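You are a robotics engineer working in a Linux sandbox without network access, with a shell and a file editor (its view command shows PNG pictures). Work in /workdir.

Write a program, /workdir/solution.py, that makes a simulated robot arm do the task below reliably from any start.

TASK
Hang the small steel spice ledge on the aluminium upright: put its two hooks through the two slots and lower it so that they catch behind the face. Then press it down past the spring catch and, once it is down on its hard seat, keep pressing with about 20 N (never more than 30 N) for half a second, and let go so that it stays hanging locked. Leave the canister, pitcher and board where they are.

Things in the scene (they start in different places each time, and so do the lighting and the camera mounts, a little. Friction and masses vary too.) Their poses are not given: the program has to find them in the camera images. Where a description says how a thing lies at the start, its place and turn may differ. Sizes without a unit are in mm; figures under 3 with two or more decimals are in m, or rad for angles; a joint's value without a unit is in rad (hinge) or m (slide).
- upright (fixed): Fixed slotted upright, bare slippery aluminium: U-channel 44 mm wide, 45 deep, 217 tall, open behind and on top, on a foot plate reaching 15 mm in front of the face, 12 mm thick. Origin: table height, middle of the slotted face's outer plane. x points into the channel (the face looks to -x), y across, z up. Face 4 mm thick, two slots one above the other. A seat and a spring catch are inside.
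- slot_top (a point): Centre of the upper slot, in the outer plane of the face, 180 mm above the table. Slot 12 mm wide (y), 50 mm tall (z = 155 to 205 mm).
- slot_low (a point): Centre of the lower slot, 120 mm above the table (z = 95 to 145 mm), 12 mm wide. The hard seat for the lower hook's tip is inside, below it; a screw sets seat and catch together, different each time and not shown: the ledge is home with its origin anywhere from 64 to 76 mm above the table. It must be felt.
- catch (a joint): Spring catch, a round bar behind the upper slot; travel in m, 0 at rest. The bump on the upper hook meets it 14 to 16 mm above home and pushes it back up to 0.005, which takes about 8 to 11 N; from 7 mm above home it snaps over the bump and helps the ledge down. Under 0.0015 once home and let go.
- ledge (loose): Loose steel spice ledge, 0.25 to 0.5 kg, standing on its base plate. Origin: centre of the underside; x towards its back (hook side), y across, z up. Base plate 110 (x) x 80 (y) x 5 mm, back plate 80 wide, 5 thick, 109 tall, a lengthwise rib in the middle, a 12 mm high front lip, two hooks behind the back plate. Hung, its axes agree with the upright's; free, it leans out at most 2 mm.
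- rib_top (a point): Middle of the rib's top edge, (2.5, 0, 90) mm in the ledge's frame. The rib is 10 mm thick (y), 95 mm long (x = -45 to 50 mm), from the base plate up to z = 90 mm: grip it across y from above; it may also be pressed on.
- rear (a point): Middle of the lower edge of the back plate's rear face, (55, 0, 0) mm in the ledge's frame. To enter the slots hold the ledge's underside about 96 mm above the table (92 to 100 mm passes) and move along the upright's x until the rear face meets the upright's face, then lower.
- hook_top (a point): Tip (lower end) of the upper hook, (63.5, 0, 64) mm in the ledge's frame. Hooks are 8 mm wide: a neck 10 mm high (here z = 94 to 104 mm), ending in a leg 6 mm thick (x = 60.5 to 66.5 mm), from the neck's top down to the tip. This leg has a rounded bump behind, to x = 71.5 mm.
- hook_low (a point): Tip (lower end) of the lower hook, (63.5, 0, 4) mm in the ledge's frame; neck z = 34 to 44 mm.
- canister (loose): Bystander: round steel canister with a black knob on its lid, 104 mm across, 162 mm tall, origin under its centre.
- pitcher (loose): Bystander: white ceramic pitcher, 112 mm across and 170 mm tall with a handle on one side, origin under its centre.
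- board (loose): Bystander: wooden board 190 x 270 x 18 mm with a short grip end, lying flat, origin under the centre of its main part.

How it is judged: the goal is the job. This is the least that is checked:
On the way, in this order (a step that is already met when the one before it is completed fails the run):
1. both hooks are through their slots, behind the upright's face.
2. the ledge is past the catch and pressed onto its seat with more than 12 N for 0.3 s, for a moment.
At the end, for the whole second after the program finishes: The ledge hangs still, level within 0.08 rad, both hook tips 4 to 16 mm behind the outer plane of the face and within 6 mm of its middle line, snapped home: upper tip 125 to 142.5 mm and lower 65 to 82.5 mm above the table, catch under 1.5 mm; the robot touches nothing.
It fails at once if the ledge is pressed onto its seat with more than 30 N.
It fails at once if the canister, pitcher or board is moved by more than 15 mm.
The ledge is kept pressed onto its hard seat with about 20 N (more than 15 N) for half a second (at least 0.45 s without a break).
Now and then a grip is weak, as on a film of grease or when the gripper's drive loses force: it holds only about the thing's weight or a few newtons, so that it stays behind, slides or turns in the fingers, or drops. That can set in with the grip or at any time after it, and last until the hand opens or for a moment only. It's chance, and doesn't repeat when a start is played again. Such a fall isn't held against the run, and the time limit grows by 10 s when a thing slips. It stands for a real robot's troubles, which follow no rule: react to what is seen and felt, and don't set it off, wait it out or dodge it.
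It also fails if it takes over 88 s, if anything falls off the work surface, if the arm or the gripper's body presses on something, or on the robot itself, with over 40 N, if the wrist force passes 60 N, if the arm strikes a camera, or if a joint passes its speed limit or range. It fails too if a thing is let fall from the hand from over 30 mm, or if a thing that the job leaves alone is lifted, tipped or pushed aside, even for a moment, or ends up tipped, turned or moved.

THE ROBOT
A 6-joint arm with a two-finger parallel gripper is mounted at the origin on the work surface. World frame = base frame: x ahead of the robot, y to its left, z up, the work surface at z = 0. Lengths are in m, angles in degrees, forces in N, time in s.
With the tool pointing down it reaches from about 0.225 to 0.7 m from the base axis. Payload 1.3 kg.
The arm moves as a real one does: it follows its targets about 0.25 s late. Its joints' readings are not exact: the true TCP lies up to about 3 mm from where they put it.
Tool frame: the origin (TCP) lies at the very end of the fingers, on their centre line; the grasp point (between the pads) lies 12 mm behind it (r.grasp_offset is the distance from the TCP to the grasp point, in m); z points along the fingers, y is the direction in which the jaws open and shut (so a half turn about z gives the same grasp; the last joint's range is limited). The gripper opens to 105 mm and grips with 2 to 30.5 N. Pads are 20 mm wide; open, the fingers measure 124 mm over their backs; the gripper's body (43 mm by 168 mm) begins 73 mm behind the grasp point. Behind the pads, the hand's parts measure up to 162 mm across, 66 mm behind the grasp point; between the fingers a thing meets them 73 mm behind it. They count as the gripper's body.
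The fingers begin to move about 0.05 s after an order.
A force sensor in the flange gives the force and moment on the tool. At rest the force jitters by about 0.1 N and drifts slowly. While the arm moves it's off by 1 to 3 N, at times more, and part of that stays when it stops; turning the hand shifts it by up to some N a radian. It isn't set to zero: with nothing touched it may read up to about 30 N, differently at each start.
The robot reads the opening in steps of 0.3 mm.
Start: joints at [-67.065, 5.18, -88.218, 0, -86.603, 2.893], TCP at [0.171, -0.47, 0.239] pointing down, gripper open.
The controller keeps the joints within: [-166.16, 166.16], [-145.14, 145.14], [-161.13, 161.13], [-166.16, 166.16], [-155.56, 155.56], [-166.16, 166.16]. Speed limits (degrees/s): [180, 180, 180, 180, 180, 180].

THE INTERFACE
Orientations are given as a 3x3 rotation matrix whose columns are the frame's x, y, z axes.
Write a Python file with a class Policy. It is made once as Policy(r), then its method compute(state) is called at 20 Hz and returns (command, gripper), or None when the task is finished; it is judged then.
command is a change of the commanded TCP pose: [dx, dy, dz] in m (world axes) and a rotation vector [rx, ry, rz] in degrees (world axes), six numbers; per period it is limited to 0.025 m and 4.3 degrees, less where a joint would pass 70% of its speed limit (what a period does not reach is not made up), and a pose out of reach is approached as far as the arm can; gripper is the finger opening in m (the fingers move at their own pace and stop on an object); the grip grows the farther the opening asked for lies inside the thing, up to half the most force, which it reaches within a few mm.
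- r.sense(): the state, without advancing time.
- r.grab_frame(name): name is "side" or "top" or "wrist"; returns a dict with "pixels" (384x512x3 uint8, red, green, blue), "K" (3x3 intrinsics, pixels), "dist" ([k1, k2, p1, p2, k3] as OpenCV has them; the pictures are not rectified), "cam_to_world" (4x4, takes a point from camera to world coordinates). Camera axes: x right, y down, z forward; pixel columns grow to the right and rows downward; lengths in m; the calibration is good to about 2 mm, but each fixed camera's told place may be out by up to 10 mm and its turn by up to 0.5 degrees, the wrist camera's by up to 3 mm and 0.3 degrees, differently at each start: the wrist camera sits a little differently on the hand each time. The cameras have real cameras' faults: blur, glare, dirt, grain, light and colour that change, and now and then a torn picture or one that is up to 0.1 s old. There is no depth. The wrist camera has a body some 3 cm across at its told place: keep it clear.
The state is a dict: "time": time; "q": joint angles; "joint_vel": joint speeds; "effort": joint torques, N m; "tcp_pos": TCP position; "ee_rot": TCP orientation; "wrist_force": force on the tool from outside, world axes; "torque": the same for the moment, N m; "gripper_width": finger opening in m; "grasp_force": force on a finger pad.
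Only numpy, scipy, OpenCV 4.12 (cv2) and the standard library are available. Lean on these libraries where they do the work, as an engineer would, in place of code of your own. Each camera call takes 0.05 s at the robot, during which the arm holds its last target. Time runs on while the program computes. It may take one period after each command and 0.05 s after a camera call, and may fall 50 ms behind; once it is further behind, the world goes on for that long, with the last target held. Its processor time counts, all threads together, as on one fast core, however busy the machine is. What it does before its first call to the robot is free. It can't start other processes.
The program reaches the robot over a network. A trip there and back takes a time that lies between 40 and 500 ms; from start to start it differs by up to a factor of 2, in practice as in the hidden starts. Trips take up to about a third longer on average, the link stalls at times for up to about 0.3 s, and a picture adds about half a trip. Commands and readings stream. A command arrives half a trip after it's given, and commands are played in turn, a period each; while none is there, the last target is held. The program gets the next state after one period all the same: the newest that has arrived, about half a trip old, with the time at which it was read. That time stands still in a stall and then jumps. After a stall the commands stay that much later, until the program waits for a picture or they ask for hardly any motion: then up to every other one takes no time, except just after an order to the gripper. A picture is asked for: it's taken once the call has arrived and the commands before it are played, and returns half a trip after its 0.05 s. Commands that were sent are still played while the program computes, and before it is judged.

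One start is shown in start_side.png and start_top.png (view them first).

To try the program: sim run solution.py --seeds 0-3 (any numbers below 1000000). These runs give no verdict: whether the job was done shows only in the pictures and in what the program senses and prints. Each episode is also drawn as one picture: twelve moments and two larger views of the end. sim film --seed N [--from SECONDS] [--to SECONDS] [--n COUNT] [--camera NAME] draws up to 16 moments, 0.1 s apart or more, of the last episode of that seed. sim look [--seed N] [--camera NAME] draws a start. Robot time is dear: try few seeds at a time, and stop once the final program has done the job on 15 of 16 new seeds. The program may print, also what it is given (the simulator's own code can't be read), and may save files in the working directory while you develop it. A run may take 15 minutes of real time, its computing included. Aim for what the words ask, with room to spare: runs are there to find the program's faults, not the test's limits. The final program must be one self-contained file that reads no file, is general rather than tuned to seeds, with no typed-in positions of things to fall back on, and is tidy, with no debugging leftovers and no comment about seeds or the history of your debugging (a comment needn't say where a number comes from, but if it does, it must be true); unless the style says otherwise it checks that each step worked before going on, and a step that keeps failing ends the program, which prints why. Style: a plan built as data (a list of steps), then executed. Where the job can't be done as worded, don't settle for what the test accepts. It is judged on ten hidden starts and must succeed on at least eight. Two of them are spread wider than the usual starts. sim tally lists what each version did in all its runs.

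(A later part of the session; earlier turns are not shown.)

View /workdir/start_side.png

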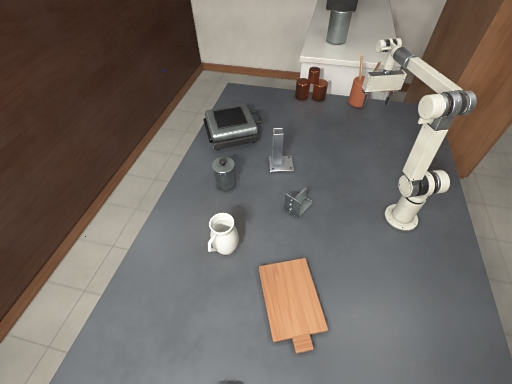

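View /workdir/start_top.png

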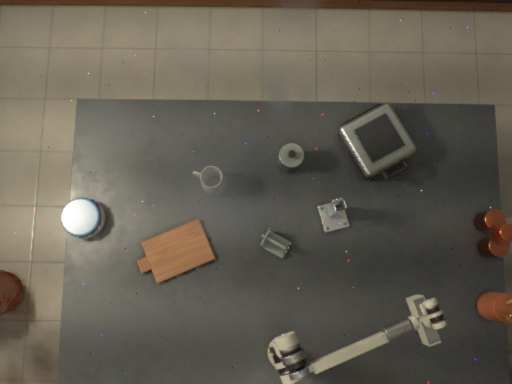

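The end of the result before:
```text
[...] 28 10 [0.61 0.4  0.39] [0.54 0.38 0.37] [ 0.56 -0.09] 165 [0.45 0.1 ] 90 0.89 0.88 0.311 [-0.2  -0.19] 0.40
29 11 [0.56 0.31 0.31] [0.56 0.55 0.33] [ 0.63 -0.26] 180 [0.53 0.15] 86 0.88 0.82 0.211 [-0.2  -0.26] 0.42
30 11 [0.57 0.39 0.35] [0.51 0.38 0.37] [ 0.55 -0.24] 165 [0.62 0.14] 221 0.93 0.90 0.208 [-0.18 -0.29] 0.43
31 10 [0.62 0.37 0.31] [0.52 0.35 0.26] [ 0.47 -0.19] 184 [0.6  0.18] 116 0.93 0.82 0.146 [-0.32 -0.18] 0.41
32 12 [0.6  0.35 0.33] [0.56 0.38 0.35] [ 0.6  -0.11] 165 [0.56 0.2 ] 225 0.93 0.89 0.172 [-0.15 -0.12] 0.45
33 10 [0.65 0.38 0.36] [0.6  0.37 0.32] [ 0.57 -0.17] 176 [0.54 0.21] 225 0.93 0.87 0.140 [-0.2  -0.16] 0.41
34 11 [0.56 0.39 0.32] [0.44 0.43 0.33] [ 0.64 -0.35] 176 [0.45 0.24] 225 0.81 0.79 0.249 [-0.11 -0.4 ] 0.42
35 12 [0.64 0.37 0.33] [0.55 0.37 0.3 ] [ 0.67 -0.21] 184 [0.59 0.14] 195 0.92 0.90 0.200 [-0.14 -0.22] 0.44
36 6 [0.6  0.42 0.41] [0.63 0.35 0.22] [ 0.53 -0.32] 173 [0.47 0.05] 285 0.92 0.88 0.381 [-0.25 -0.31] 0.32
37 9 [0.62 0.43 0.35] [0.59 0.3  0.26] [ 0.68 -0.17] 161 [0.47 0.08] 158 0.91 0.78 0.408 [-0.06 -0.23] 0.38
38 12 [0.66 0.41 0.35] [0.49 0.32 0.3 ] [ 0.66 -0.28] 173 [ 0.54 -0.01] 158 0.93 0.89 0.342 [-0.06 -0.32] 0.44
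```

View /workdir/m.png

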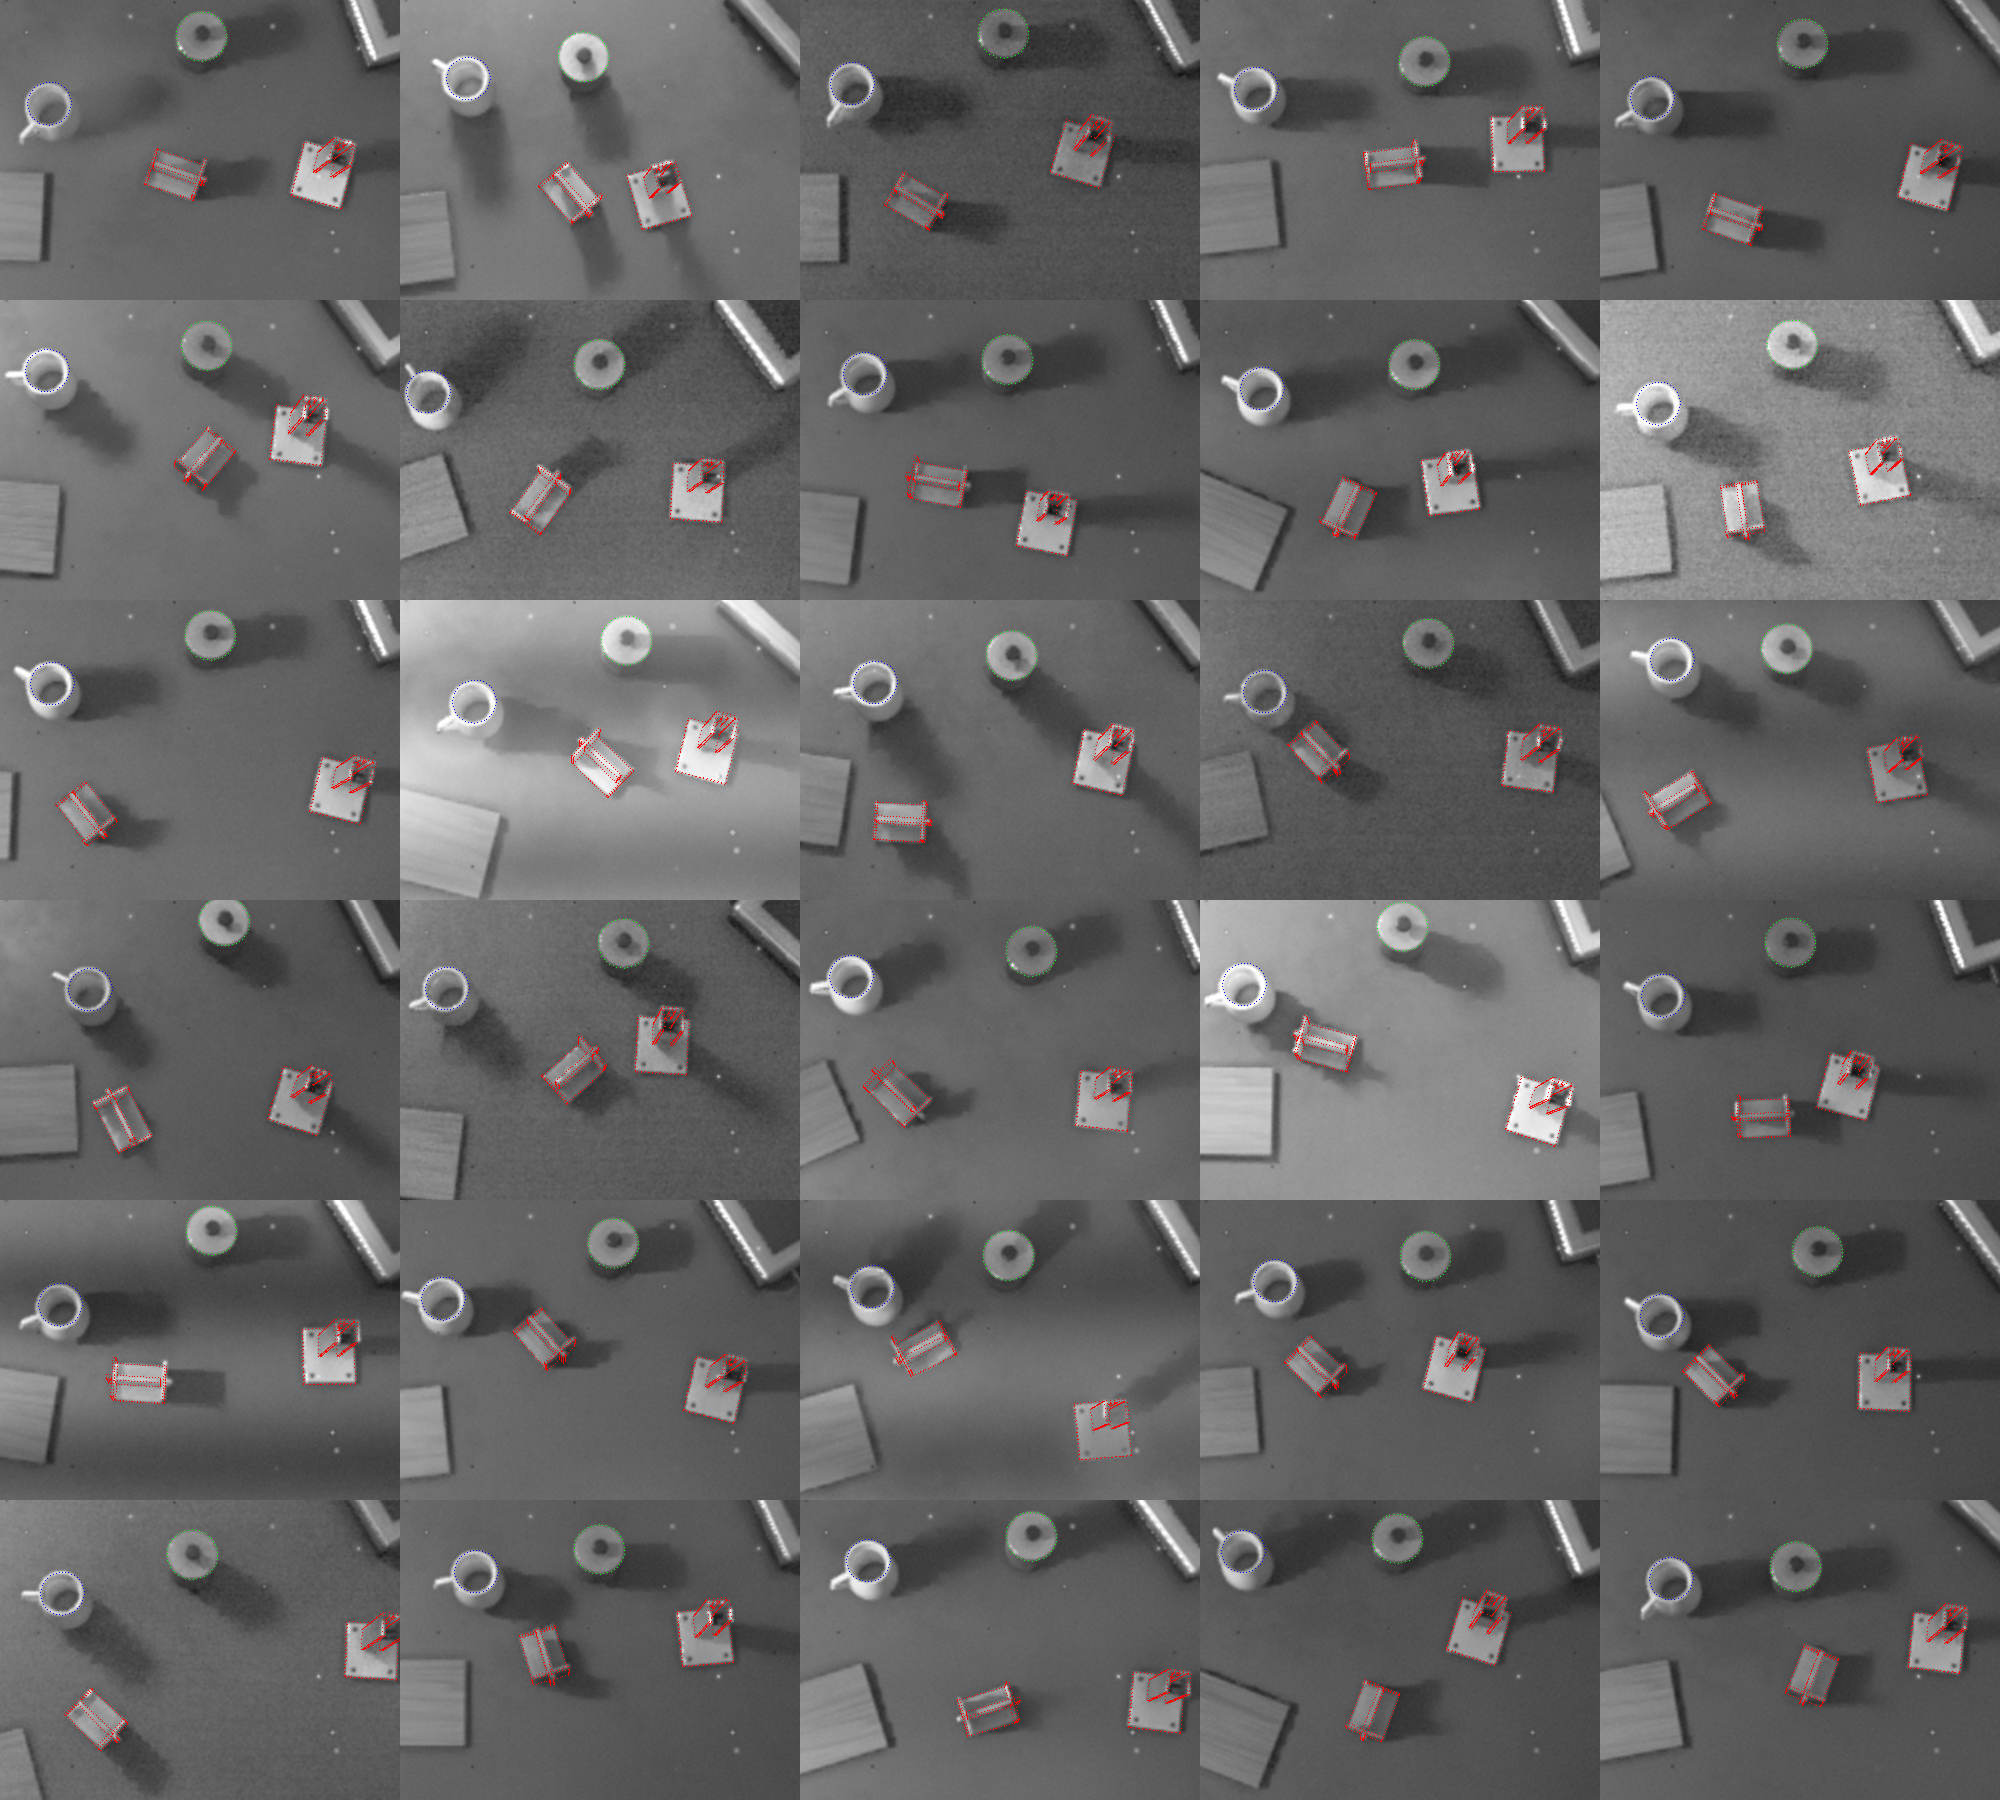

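```bash
cd /workdir; python3 - <<'E'
s=open('dev/vision.py').read()
s=s.replace("            return centre, score[rows[i], columns[i]]\n    return None\n","            return centre\n    raise StepFailed(\"a bystander is missing from the top picture\")\n")
s=s.replace("Shape(LEDGE_BOXES, 6)\n","""Shape(LEDGE_BOXES, 6)
BOARD_BOX = (-95, 95, -135, 135, 0, 18)
BOARD = Shape([BOARD_BOX], 20)
FINGER = Shape([(-13, 13, -7, 7, -80, 1)], 50)
""")
s=s.replace("MM = 1e-3\n",'''MM = 1e-3
PERIOD = 0.05

# The arm. A hand state is (x, y, z, yaw) of the TCP, with the fingers pointing down.
SHOULDER_HEIGHT, WRIST_TO_TCP, ARM_SPAN = 0.225, 0.285, 0.794
MAX_TWIST = 158                 # last joint, degrees
DOWN = np.diag([1.0, -1, -1, 1])
WIDE, AJAR, SHUT = 0.105, 0.040, 0.0
OVERHEAD = 0.24                 # TCP height that clears everything on the table

# The job. Positions of the ledge are those of its origin in the upright's frame.
GRIP_X, GRIP_Z = 14 * MM, 11 * MM   # TCP in the ledge's frame: balanced, and deep over the rib
CARRY_Z, HIGH_CARRY_Z = 28 * MM, 190 * MM
STAGE_X, CLEAR_X, HUNG_X = -88 * MM, -76 * MM, -55 * MM
ENTRY_Z, HOME_Z = 96 * MM, (64 * MM, 76 * MM)
PRESS_FORCE, PRESS_TIME = 20.0, 0.6
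GOOD_FIT = 0.42


class StepFailed(Exception):
    """A step found that it did not work."""
''')
head='''"""Hang the spice ledge on the slotted upright and press it home.

The top camera finds everything roughly, and edge models fitted to wrist pictures give the
exact poses. The ledge is carried low, round the other things, to the front of the upright.
The face and the seat are found by force. The steps are listed in PLAN, near the end.
"""
'''
body='''

def find_handle(top, pitcher):
    """The point beside the pitcher with the most edges around it."""
    angle = np.radians(np.arange(0, 360, 10))
    ring = np.c_[pitcher + 0.085 * np.c_[np.cos(angle), np.sin(angle)], np.full(len(angle), 0.11)]
    energy = cv2.GaussianBlur(np.abs(top.field(1.5)[0]), None, 3)
    return ring[ndimage.map_coordinates(energy, top.project(ring).T[::-1], order=1).argmax(), :2]


def fit_standing(view, shape, coarse, guesses, reach):
    """Fit a thing that stands on the table to a wrist picture; (score, pose)."""
    fits = view.search(coarse, guesses, 2.5, reach, 3)[:6]
    fits = view.search(coarse, [T for _, T in fits], 1.5, 6, 1)[:3]
    spread = (20, 20, 3, 0.3, 0.3, 10)
    return best_of([view.refine(shape, T, spread) for _, T in fits])


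def fit_in_hand(view, expected, sideways):
    """Fit the ledge between the fingers, where it can only slide and turn in the rib's plane."""
    pivot = np.array([GRIP_X, 0, GRIP_Z + 12 * MM])

    def fit(xs, ys, zs, pitches, blur, spread):
        guesses = [nudged(expected, np.array([x * MM, y * MM, z * MM, 0, np.radians(p), 0]), pivot)
                   for x, y, z, p in itertools.product(xs, ys, zs, pitches)]
        guesses.sort(key=lambda T: -view.match(*view.edges(LEDGE_COARSE, T)[1:], blur)[0])
        return best_of([view.refine(LEDGE, T, spread, (14, 9, 6, 4, 3)) for T in guesses[:4]])

    if sideways:
        near = np.arange(-4.5, 5, 1.5)
        return fit(near, near, (-3, 0, 3), [0], 2.5, (5, 3, 3, 0.2, 0.3, 0.3))
    spread = (5, 0.3, 5, 0.1, 3, 0.1)
    best = fit([0], [0], [0], [0], 2.5, spread)
    if best[0] < 0.6:
        best = best_of([best, fit(range(-12, 13, 3), [0], range(-30, 9, 3), range(-12, 13, 3), 4.0, spread)])
    return best


# ---------------------------------------------------------------- planning

def max_radius(z):
    return np.sqrt(ARM_SPAN ** 2 - (z + WRIST_TO_TCP - SHOULDER_HEIGHT) ** 2)


def twist(x, y, yaw):
    """Angle of the last joint for a hand state (the wrist sits 25 mm beside the arm's plane)."""
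    return np.degrees(np.arctan2(y, x) + 0.025 / np.hypot(x, y)) - yaw


def hand_state(T):
    """Hand state for a tool pose, with the yaw that needs the least twist."""
    x, y, z = T[:3, 3]
    return np.array([x, y, z, twist(x, y, 0) - wrap(twist(x, y, yaw_of(T)))])


def reachable(hand):
    hand = np.array(hand, float)
    hand[:2] *= min(1, max_radius(hand[2]) / np.hypot(*hand[:2]))
    return hand


def box_distance(p, box):
    """Signed distance of points (x + iy, m) from a box's outline (x0, x1, y0, y1 in mm)."""
    dx = np.maximum(box[0] * MM - p.real, p.real - box[1] * MM)
    dy = np.maximum(box[2] * MM - p.imag, p.imag - box[3] * MM)
    return np.hypot(np.maximum(dx, 0), np.maximum(dy, 0)) + np.minimum(np.maximum(dx, dy), 0)


class FloorPlan:
    """The table from above, for a hand that holds the ledge (held: its pose in the tool frame)."""

    HAND_OUTLINE = [(-22, 22, -84, 84), (0, 85, -2, 36)]      # gripper body, wrist camera
    LEDGE_OUTLINE = [(-55, 55, -40, 40), (55, 72, -4, 4)]     # plate, hooks

    def __init__(self, upright, bystanders, board, held):
        posts = apply(upright, np.array([(x, y, 0) for x in (4, 41) for y in (-18, 0, 18)]) * MM)
        self.tall = [(complex(*c[:2]), r) for c, r in bystanders + [(p, 6 * MM) for p in posts]]
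        self.flat = [(upright, UPRIGHT_BOXES[0]), (board, BOARD_BOX)]
        self.held = self._planar(DOWN @ held)

    @staticmethod
    def _planar(T):
        return complex(*T[:2, 3]), np.exp(1j * np.radians(yaw_of(T)))

    def room(self, x, y, yaw):
        """Gap from hand and ledge to the nearest tall thing."""
        gap, place, back = np.inf, x + 1j * y, np.exp(-1j * np.radians(yaw))
        for centre, radius in self.tall:
            p = (centre - place) * back
            for q, boxes in ((p, self.HAND_OUTLINE),
                             ((p - self.held[0]) / self.held[1], self.LEDGE_OUTLINE)):
                for box in boxes:
                    gap = np.minimum(gap, box_distance(q, box) - radius)
        return gap

    def footing(self, x, y, yaw):
        """Gap from the ledge's outline to the nearest flat thing."""
        gap, place, turn = np.inf, x + 1j * y, np.exp(1j * np.radians(yaw))
        for u, v in [*itertools.product((-55, 0, 55), (-40, 40)), (-55, 0), (67, 0)]:
            p = place + turn * (self.held[0] + self.held[1] * complex(u, v) * MM)
            for T, box in self.flat:
                origin, axis = self._planar(T)
                gap = np.minimum(gap, box_distance((p - origin) / axis, box))
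        return gap

    def route(self, start, goal, park=False):
        """Roomy path of hand states to the goal, or None.

        With park, it ends instead at a bare place near the goal, turned so that the hand
        can come at the ledge from the opposite side there.
        """
        axes, first, last = [], [], []
        for a, cell, margin in ((0, 0.014, 8), (1, 0.014, 5), (3, 12, 6)):
            cells = round(abs(goal[a] - start[a]) / cell)
            step = (goal[a] - start[a]) / cells if cells else cell
            axes.append(start[a] + step * np.arange(-margin, cells + margin + 1))
            first.append(margin)
            last.append(margin + cells)
        grid = np.stack(np.meshgrid(*axes, indexing="ij"), -1)
        states = grid.reshape(-1, 3)
        index = np.arange(len(states)).reshape(grid.shape[:3])
        first, last = index[tuple(first)], index[tuple(last)]
        room, footing, joint = self.room(*states.T), self.footing(*states.T), abs(twist(*states.T))
        spare = max_radius(start[2]) - np.hypot(*states.T[:2])
        free = ((room >= min(0.012, room[first], room[last])) & (spare > -MM)
                & (joint <= max(MAX_TWIST, joint[first])))
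        toll = (1 + 25 * np.clip(1 - room / 0.045, 0, None) ** 2
                + 2 * np.clip(1 - footing / 0.015, 0, 2) + 3 * np.clip(1 - spare / 0.03, 0, 1))
        scaled = states * (1, 1, 0.0015)
        links = []
        for shift in list(itertools.product((-1, 0, 1), repeat=3))[:13]:
            a = index[1:-1, 1:-1, 1:-1].ravel()
            b = np.roll(index, shift, (0, 1, 2))[1:-1, 1:-1, 1:-1].ravel()
            length = np.linalg.norm(scaled[a[0]] - scaled[b[0]])
            a, b = a[free[a] & free[b]], b[free[a] & free[b]]
            links.append((length * (toll[a] + toll[b]) / 2, a, b))
        cost, a, b = map(np.concatenate, zip(*links))
        graph = sparse.csr_matrix((cost, (a, b)), shape=(len(states),) * 2)
        cost, before = csgraph.dijkstra(graph, False, first, return_predecessors=True)
        if park:
            bare = (room > 0.04) & (footing > 0.015) & (joint > 50)
            cost = np.where(bare, cost + np.hypot(*(states[:, :2] - goal[:2]).T), np.inf)
            last = cost.argmin()
        if np.isinf(cost[last]):
            return None
        nodes = [last]
        while nodes[-1] != first:
            nodes.append(before[nodes[-1]])
        path = np.pad(states[nodes[::-1]], ((4, 4), (0, 0)), "edge")
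        return np.insert(ndimage.gaussian_filter1d(path, 1.0, axis=0), 2, start[2], axis=1)


# --------------------------------------------------------------------- arm

class Arm:
    """Motions of the downward-pointing hand, as generators of one command per period."""

    def __init__(self, robot, state):
        self.robot, self.state, self.opening = robot, state, WIDE
        self.recent = [state]
        self.zero = state["wrist_force"]
        self.target = self.hand

    def update(self, state):
        self.state = state
        if state["time"] > self.recent[-1]["time"]:
            self.recent = self.recent[-9:] + [state]

    @property
    def tool(self):
        T = np.eye(4)
        T[:3, :3], T[:3, 3] = self.state["ee_rot"], self.state["tcp_pos"]
        return T

    @property
    def hand(self):
        return hand_state(self.tool)

    def force(self, samples=2):
        return np.mean([s["wrist_force"] for s in self.recent[-samples:]], axis=0) - self.zero

    def tare(self):
        self.zero = self.zero + self.force(5)

    def step(self, change=(0, 0, 0, 0), tilt=(0, 0)):
        self.target = self.target + change
        return np.r_[change[:3], tilt, change[3]].astype(float), self.opening

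    def wait(self, seconds, until=lambda: False):
        for _ in range(round(seconds / PERIOD)):
            if until():
                break
            yield self.step()

    def steady(self, key, within, samples=4):
        return np.ptp([s[key] for s in self.recent[-samples:]], axis=0).max() < within

    def settle(self, within=0.3 * MM):
        """Wait until the hand rests at its target."""
        def there():
            error = self.hand - self.target
            return (np.linalg.norm(error[:3]) < MM + 4 * within and abs(error[3]) < 1
                    and self.steady("tcp_pos", within) and self.steady("ee_rot", 8 * within))
        yield from self.wait(2.5, there)

    def true_up(self):
        """At rest and free: take the measured pose as the target, and point straight down."""
        self.target = self.hand
        yield self.step(tilt=np.degrees(np.cross(self.tool[:3, 2], (0, 0, -1)))[:2])

    def follow(self, path, speed=0.3, watch=lambda: None):
        """Run smoothly through hand states, slower where the hand turns or the elbow straightens."""
        path = np.vstack([self.target, path])
        stretch = np.hypot(np.hypot(*path.T[:2]), path[:, 2] + WRIST_TO_TCP - SHOULDER_HEIGHT)
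        elbow = 2 * np.degrees(np.arccos(np.minimum(stretch / (ARM_SPAN + 3 * MM), 1)))
        legs = np.max([np.linalg.norm(np.diff(path[:, :3], axis=0), axis=1) / speed,
                       abs(np.diff(path[:, 3])) / 75, abs(np.diff(elbow)) / 60,
                       abs(np.diff(twist(*path.T[[0, 1, 3]]))) / 95], axis=0)
        times = np.r_[0, np.cumsum(legs + 1e-6)]
        ticks = np.arange(0, times[-1] + PERIOD, PERIOD)
        ramp = np.hanning(12)[1:-1]
        changes = [np.convolve(np.diff(np.interp(ticks, times, column)), ramp / ramp.sum())
                   for column in path.T]
        for change in np.transpose(changes):
            watch()
            yield self.step(change)

    def move(self, *hands, speed=0.3, watch=lambda: None):
        """Move in straight lines through the hand states."""
        corners = [self.target, *map(reachable, hands)]
        path = [np.linspace(a, b, 20) for a, b in zip(corners, corners[1:])]
        yield from self.follow(np.vstack(path), speed, watch)

    def at_height(self, z):
        return np.r_[self.target[:2], z, self.target[3]]

    def set_fingers(self, opening):
        self.opening = opening

        def done():
            width = self.state["gripper_width"]
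            if opening == SHUT:
                return width < 14 * MM and self.steady("gripper_width", 0.4 * MM, 6)
            return width > opening - 8 * MM
        yield from self.wait(3, done)

    def look(self):
        """A wrist picture, with the fingers marked as hiding what lies behind them."""
        view = View([self.robot.grab_frame("wrist")])
        self.update(self.robot.sense())
        aside = self.state["gripper_width"] / 2 + 5 * MM
        view.occluders = [(FINGER, self.tool @ pose(y=side * aside)) for side in (-1, 1)]
        return view

    def push(self, direction, force, travel, speed):
        """Advance until the hand presses with this force; whether it did within the travel."""
        start = self.target[:3]
        while (self.target[:3] - start) @ direction < travel:
            if -self.force() @ direction > force:
                yield from self.wait(1.5)
                return True
            yield self.step(np.r_[direction, 0] * speed * PERIOD)
        return False


# --------------------------------------------------------------------- job

class Job:
    """The steps' actions, and what is known of the scene."""

    def __init__(self, arm):
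        self.arm = arm
        self.aside = arm.target.copy()      # the start, where the arm hides nothing
        self.upright = self.ledge = self.board = self.held = None
        self.bystanders = []
        self.top_error = np.zeros(2)
        self.measured = False
        self.misses = 0

    def floor_plan(self, held, bystanders=True):
        circles = [(c + self.top_error, r) for c, r in self.bystanders] if bystanders else []
        return FloorPlan(self.upright, circles, pose(*self.top_error) @ self.board, held)

    def hand_for(self, x, z, y=0.0):
        """Hand state that puts the held ledge here in the upright's frame, going by its hooks."""
        hooks = np.array([63.5, 0, 50]) * MM
        hand = hand_state(self.upright @ pose(x, y, z) @ np.linalg.inv(self.held))
        hand[:3] += (apply(self.upright, hooks + (x, y, z))
                     - apply(pose(*hand) @ DOWN @ self.held, hooks))
        return hand

    def ledge_on_upright(self):
        return np.linalg.inv(self.upright) @ self.arm.tool @ self.held

    def go_overhead(self, hand):
        yield from self.arm.move(self.arm.at_height(OVERHEAD), speed=0.2)
        self.arm.opening = WIDE
        yield from self.arm.move(hand)
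        yield from self.arm.settle()
        yield from self.arm.true_up()

    def survey(self):
        if np.linalg.norm(self.arm.target[:3] - self.aside[:3]) > 0.01:
            yield from self.go_overhead(self.aside)
        top = View([self.arm.robot.grab_frame("top") for _ in range(2)], zoom=2)
        spots = busy_spots(top)
        if len(spots) < 2:
            raise StepFailed("the top picture shows nothing on the table")
        score, self.upright = candidates(top, UPRIGHT_COARSE, spots)[0]
        middle = apply(self.upright, UPRIGHT.centre)[:2]
        ledges = candidates(top, LEDGE_COARSE,
                            [s for s in spots if np.linalg.norm(s[:2] - middle) > 0.08])
        if score < 0.35 or not ledges:
            raise StepFailed("the upright or the ledge is missing from the top picture")
        self.ledge = ledges[0][1]
        taken = [middle, self.ledge[:2, 3]]
        canister = find_ring(top, 0.052, 0.14, taken)
        pitcher = find_ring(top, 0.044, 0.17, taken + [canister])
        self.bystanders = [(canister, 0.054), (pitcher, 0.056), (find_handle(top, pitcher), 0.015)]
        everywhere = turned(BOARD, np.mean(spots, axis=0), range(0, 180, 6))
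        self.board = top.search(BOARD, everywhere, 2.5, 260, 5)[0][1]

    def measure_upright(self):
        rough = self.upright
        yield from self.go_overhead(hand_state(rough @ pose(-25 * MM, 5 * MM, OVERHEAD, 180) @ DOWN))
        guesses = turned(UPRIGHT, apply(rough, UPRIGHT.centre), yaw_of(rough) + np.arange(-9, 10, 3))
        slots, seen = np.array([0, 0, 0.15]), []
        for _ in range(5):
            score, T = fit_standing(self.arm.look(), UPRIGHT, UPRIGHT_COARSE, guesses, 75)
            fit = np.r_[apply(T, slots) - slots, yaw_of(rough) + wrap(yaw_of(T) - yaw_of(rough))]
            if score < GOOD_FIT:
                continue
            for other in seen:
                if (abs(fit - other) < (MM, MM, 2 * MM, 1)).all():
                    self.upright = pose(*(fit + other) / 2)
                    self.top_error = (apply(self.upright, UPRIGHT.centre)
                                      - apply(rough, UPRIGHT.centre))[:2]
                    return
            seen.append(fit)
        raise StepFailed("no two wrist pictures agree on the upright")

    def measure_ledge(self):
        hand = hand_state(self.ledge @ pose(yaw=180) @ DOWN)
        joint = twist(*hand[[0, 1, 3]])
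        hand[2:] = OVERHEAD, hand[3] + joint - np.clip(joint, -70, 70)
        hand[:3] = apply(pose(*hand), (25 * MM, -5 * MM, 0))
        yield from self.go_overhead(hand)
        guesses = turned(LEDGE, apply(self.ledge, LEDGE.centre), range(0, 360, 6))
        for reach in (45, 150):
            score, T = fit_standing(self.arm.look(), LEDGE, LEDGE_COARSE, guesses, reach)
            if score > GOOD_FIT:
                self.ledge = pose(*T[:2, 3], 0, yaw_of(T))
                return
        raise StepFailed("the ledge is not seen standing under the hand")

    def choose_grip(self):
        """The tool's pose in the ledge's frame, and how far aside of it the hand comes down."""
        options = []
        for yaw, aside in itertools.product((180, 0), np.array([0, -8, 8, -16, 16, -24, 24]) * MM):
            grip = pose(GRIP_X, 0, GRIP_Z, yaw) @ DOWN
            x, y, _, turn = hand_state(self.ledge @ pose(y=aside) @ grip)
            if abs(twist(x, y, turn)) < MAX_TWIST:
                room = self.floor_plan(np.linalg.inv(grip)).room(x, y, turn)
                merit = min(room, 15 * MM) - 0.2 * abs(aside) - (8 * MM if yaw == 0 else 0)
                options.append((merit, room, grip, aside))
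        _, room, grip, aside = best_of(options)
        if room < 0:
            raise StepFailed("there is no room for the hand at the ledge")
        return grip, aside

    def watch_force(self):
        if np.linalg.norm(self.arm.force()) > 12:
            raise StepFailed("the hand met something")

    def watch_grip(self):
        if not 7 * MM < self.arm.state["gripper_width"] < 13 * MM:
            raise StepFailed("the rib is not between the fingers")
        if max(s["grasp_force"] for s in self.arm.recent[-3:]) < 6:
            raise StepFailed("the grip has lost its force")

    def see_held(self, sideways=False):
        """Update the ledge's pose in the hand from a picture; how far it has moved there."""
        for _ in range(3):
            view = self.arm.look()
            score, T = fit_in_hand(view, self.arm.tool @ self.held, sideways)
            if score > GOOD_FIT:
                before, self.held = self.held, np.linalg.inv(self.arm.tool) @ T
                return np.linalg.norm(apply(self.held - before, LEDGE.points), axis=1).max()
        raise StepFailed("the ledge is not seen in the hand")

    def check_held(self):
        yield from self.arm.settle()
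        yield from self.arm.true_up()
        self.watch_grip()
        if self.see_held() > 3 * MM:
            raise StepFailed("the ledge has slipped in the fingers")

    def grasp(self):
        arm = self.arm
        grip, aside = self.choose_grip()
        hand = hand_state(self.ledge @ pose(y=aside) @ grip)
        arm.opening = AJAR + 2 * abs(aside)
        yield from arm.move(np.r_[hand[:2], OVERHEAD, hand[3]])
        yield from arm.move(np.r_[hand[:2], 0.12, hand[3]], speed=0.2)
        yield from arm.settle(MM)
        arm.tare()
        yield from arm.move(hand, speed=0.1, watch=self.watch_force)
        yield from arm.settle()
        self.held = np.linalg.inv(grip)
        yield from arm.set_fingers(SHUT)
        self.watch_grip()
        self.see_held(sideways=True)

    def lift(self):
        yield from self.arm.move(self.arm.at_height(GRIP_Z + CARRY_Z), speed=0.06)
        yield from self.check_held()

    def carry(self):
        arm = self.arm
        backwards = self.held[0, 0] > 0
        stage = hand_state(self.upright @ pose(STAGE_X + GRIP_X, 0, ENTRY_Z + GRIP_Z, 180) @ DOWN)
        stage = reachable(stage)
        path = self.floor_plan(self.held).route(arm.target, stage, backwards)
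        if path is None:
            yield from arm.move(arm.at_height(GRIP_Z + HIGH_CARRY_Z), speed=0.15)
            path = self.floor_plan(self.held, False).route(arm.target, stage)
        if path is None:
            raise StepFailed("there is no way to the front of the upright")
        yield from arm.follow(path, 0.14, self.watch_grip)
        if backwards:
            yield from arm.settle()
            return "set down"
        yield from self.check_held()

    def line_up(self):
        arm = self.arm
        aside = (0, 2, -2, 4, -4)[self.misses % 5] * MM
        yield from arm.move(self.hand_for(STAGE_X, ENTRY_Z), speed=0.1, watch=self.watch_grip)
        yield from arm.move(self.hand_for(CLEAR_X - 2 * MM, ENTRY_Z, aside), speed=0.05)
        yield from self.check_held()
        yield from arm.move(self.hand_for(CLEAR_X, ENTRY_Z, aside), speed=0.05)
        yield from arm.settle()

    def insert(self):
        arm = self.arm
        arm.tare()
        touched = yield from arm.push(self.upright[:3, 0], 4, 27 * MM, 4 * MM)
        if not touched or abs(self.ledge_on_upright()[0, 3] - HUNG_X) > 4 * MM:
            self.misses += 1
            raise StepFailed("the hooks did not go through the slots")

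    def press(self):
        yield from self.arm.push(np.array([0, 0, -1.0]), 16, 45 * MM, 2 * MM)
        self.see_held()

    def release(self):
        yield from self.arm.set_fingers(AJAR)
        yield from self.arm.move(self.arm.at_height(OVERHEAD), speed=0.1)
        yield from self.arm.settle()
        self.arm.look()

    def set_down(self):
        raise StepFailed("todo")
        yield


Step = collections.namedtuple("Step", "name action on_failure tries")

PLAN = [
    Step("survey", Job.survey, "survey", 3),
    Step("measure upright", Job.measure_upright, "survey", 3),
    Step("measure ledge", Job.measure_ledge, "survey", 3),
    Step("grasp", Job.grasp, "set down", 1),
    Step("lift", Job.lift, "set down", 1),
    Step("carry", Job.carry, "set down", 1),
    Step("line up", Job.line_up, "set down", 1),
    Step("insert", Job.insert, "set down", 1),
    Step("press", Job.press, "set down", 1),
    Step("release", Job.release, "set down", 1),
]


def execute(plan, job):
    for step in plan:
        try:
            yield from step.action(job)
        except StepFailed as why:
            print(step.name, why)
            return


class Policy:
    def __init__(self, r):
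        self.arm = Arm(r, r.sense())
        self.commands = execute(PLAN, Job(self.arm))

    def compute(self, state):
        self.arm.update(state)
        return next(self.commands, None)
'''
open('solution.py','w').write(head+"import collections\n"+s+body)
E
cat > dev/wrap.py <<'E'

# ======== development logging
import pickle, time as _t
np.set_printoptions(precision=2,suppress=True,linewidth=160)
LOG=dict(ticks=[],fits=[],frames=[],marks=[]); CUR=[None]
def _show(T): return '%s %s'%(T[:3,3]*1000,Rotation.from_matrix(T[:3,:3]).as_euler('ZYX',degrees=True))
def _wrapfit(name):
    f=globals()[name]
    def g(view,*a,**k):
        t=_t.process_time(); s,T=f(view,*a,**k)
        up=a[0] is UPRIGHT
        rel=DOWN@np.linalg.inv(CUR[0].arm.tool)@T
        print('     ',name,'%.2f'%s,_show(rel if name=='fit_in_hand' else T),'cpu %.2f'%(_t.process_time()-t))
        LOG['fits'].append((len(LOG['frames'])-1,name,up,s,T,CUR[0].arm.state,CUR[0].held)); return s,T
    globals()[name]=g
_wrapfit('fit_standing');_wrapfit('fit_in_hand')
def _wrapstep(st):
    def g(job):
        CUR[0]=job; LOG['marks'].append((st.name,len(LOG['ticks'])))
        try: return (yield from st.action(job))
        finally:
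            s=job.arm.state; LOG['upright']=job.upright
            print('%.1f'%s['time'],st.name,'F',job.arm.force(),'w %.1f g %.1f'%(s['gripper_width']*1e3,s['grasp_force']),_show(job.ledge_on_upright()) if job.held is not None else '')
    return st._replace(action=g)
for _n in ('PLAN','RECOVERY'):
    if _n in globals(): globals()[_n][:]=[_wrapstep(s) for s in globals()[_n]]
class _R:
    def __init__(s,r): s.r=r
    def sense(s): return s.r.sense()
    def grab_frame(s,n):
        f=s.r.grab_frame(n); LOG['frames'].append((n,f)); return f
_P=Policy
class Policy(_P):
    def __init__(s,r): super().__init__(_R(r))
    def compute(s,st):
        c=super().compute(st); LOG['ticks'].append((st,s.arm.target.copy()))
        if c is None or len(LOG['ticks'])%200==0:
            n='data/r%d.pkl'%int(abs(LOG['frames'][0][1]['cam_to_world'][0,3])*1e6)
            pickle.dump(LOG,open(n,'wb'))
            if c is None or len(LOG['ticks'])==200: print(n)
        return c
E
cat > dev/go.sh <<'E'
cd /workdir; cat solution.py dev/wrap.py > dev/logged.py; sim run dev/logged.py --seeds $1
E
cat > dev/show.py <<'E'
import sys;sys.path.insert(0,'.')
from solution import *
import pickle
I=[]
for n in sys.argv[1:]:
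  L=pickle.load(open(n,'rb'))
  for k,name,up,s,T,st,held in L['fits']:
    v=View([L['frames'][k][1]]);tool=np.eye(4);tool[:3,:3]=st['ee_rot'];tool[:3,3]=st['tcp_pos']
    v.occluders=[(FINGER,tool@pose(y=d*(st['gripper_width']/2+.005))) for d in(-1,1)]
    im=cv2.cvtColor(np.clip(v.grey,0,255).astype(np.uint8),8)
    for p in v.edges(UPRIGHT if up else LEDGE,T)[1][::2]: cv2.circle(im,tuple(np.rint(p).astype(int)),1,(0,0,255),-1)
    cv2.putText(im,'%.1f %.2f'%(st['time'],s),(5,20),0,.6,(0,255,0),2);I.append(im)
while len(I)%3:I.append(I[0]*0)
cv2.imwrite('m.png',np.vstack([np.hstack(I[k:k+3]) for k in range(0,len(I),3)]))
E
bash dev/go.sh 0; python3 dev/show.py data/r*.pkl
```

View /workdir/m.png

```text
seed 0: ran (55.5 s, 1.07 s of it while the program computed)
  peaks (forces smoothed over 0.04 s; joint_speed as a share of its limit): {'wrist_N': 16.81, 'joint_speed': 0.37}
  printed:
    0.0 survey F [0. 0. 0.] w 105.1 g 0.0 
          fit_standing 0.58 [ 581.6  -257.89    0.91] [162.94  -0.16  -0.16] cpu 0.08
          fit_standing 0.59 [ 581.81 -257.82    1.42] [163.09  -0.14  -0.22] cpu 0.09
    4.9 measure upright F [-9.2  -2.44 -0.22] w 105.1 g 0.0 
          fit_standing 0.59 [540.08  72.21   0.08] [-108.85   -0.09   -0.13] cpu 0.15
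    8.3 measure ledge F [ -8.92 -15.89  -0.31] w 105.1 g 0.0 
    data/r305239.pkl
          fit_in_hand 0.87 [ 14.76  -1.22 -12.54] [179.93   0.28  -0.34] cpu 0.13
    13.8 grasp F [-0.87 -0.17  0.71] w 10.0 g 15.2 [ 135.45 -304.98   -2.74] [88.08  0.31 -0.33]
          fit_in_hand 0.86 [ 15.15  -1.12 -14.28] [179.94   0.66  -0.41] cpu 0.02
    15.7 lift F [-0.06 -0.21 -4.51] w 10.0 g 15.2 [ 135.58 -305.15   23.5 ] [88.1   0.66 -0.42]
          fit_in_hand 0.73 [ 14.76  -0.59 -12.95] [179.97   0.55  -0.41] cpu 0.02
    20.2 carry F [ 1.29 14.3  -3.83] w 10.0 g 15.2 [-88.91   0.33  24.86] [-0.03  0.57 -0.4 ]
          fit_in_hand 0.73 [ 14.72  -0.41 -12.97] [179.99   0.51  -0.43] cpu 0.02
    23.8 line up F [ 0.79 13.74 -3.93] w 10.0 g 15.2 [-76.34  -0.05  96.53] [-0.01  0.5  -0.42]
    31.6 insert F [10.28 -2.91 -1.21] w 10.0 g 15.3 [-54.27  -0.29  98.79] [ 0.06  1.09 -0.41]
          fit_in_hand 0.64 [ 13.96  -0.48 -13.28] [-179.96   -1.52   -0.42] cpu 0.03
    51.0 press F [-1.46  2.14 18.04] w 10.0 g 15.2 [-53.93  -0.1   70.91] [ 0.08 -0.75 -0.39]
    54.1 release F [-0.53 -0.28  3.01] w 40.1 g 0.0 [-50.02   0.18 225.43] [ 0.01 -1.53 -0.42]
    data/r305239.pkl
seed 0 drawn, picture: /workdir/pics/film_3_0.png
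1 run
```

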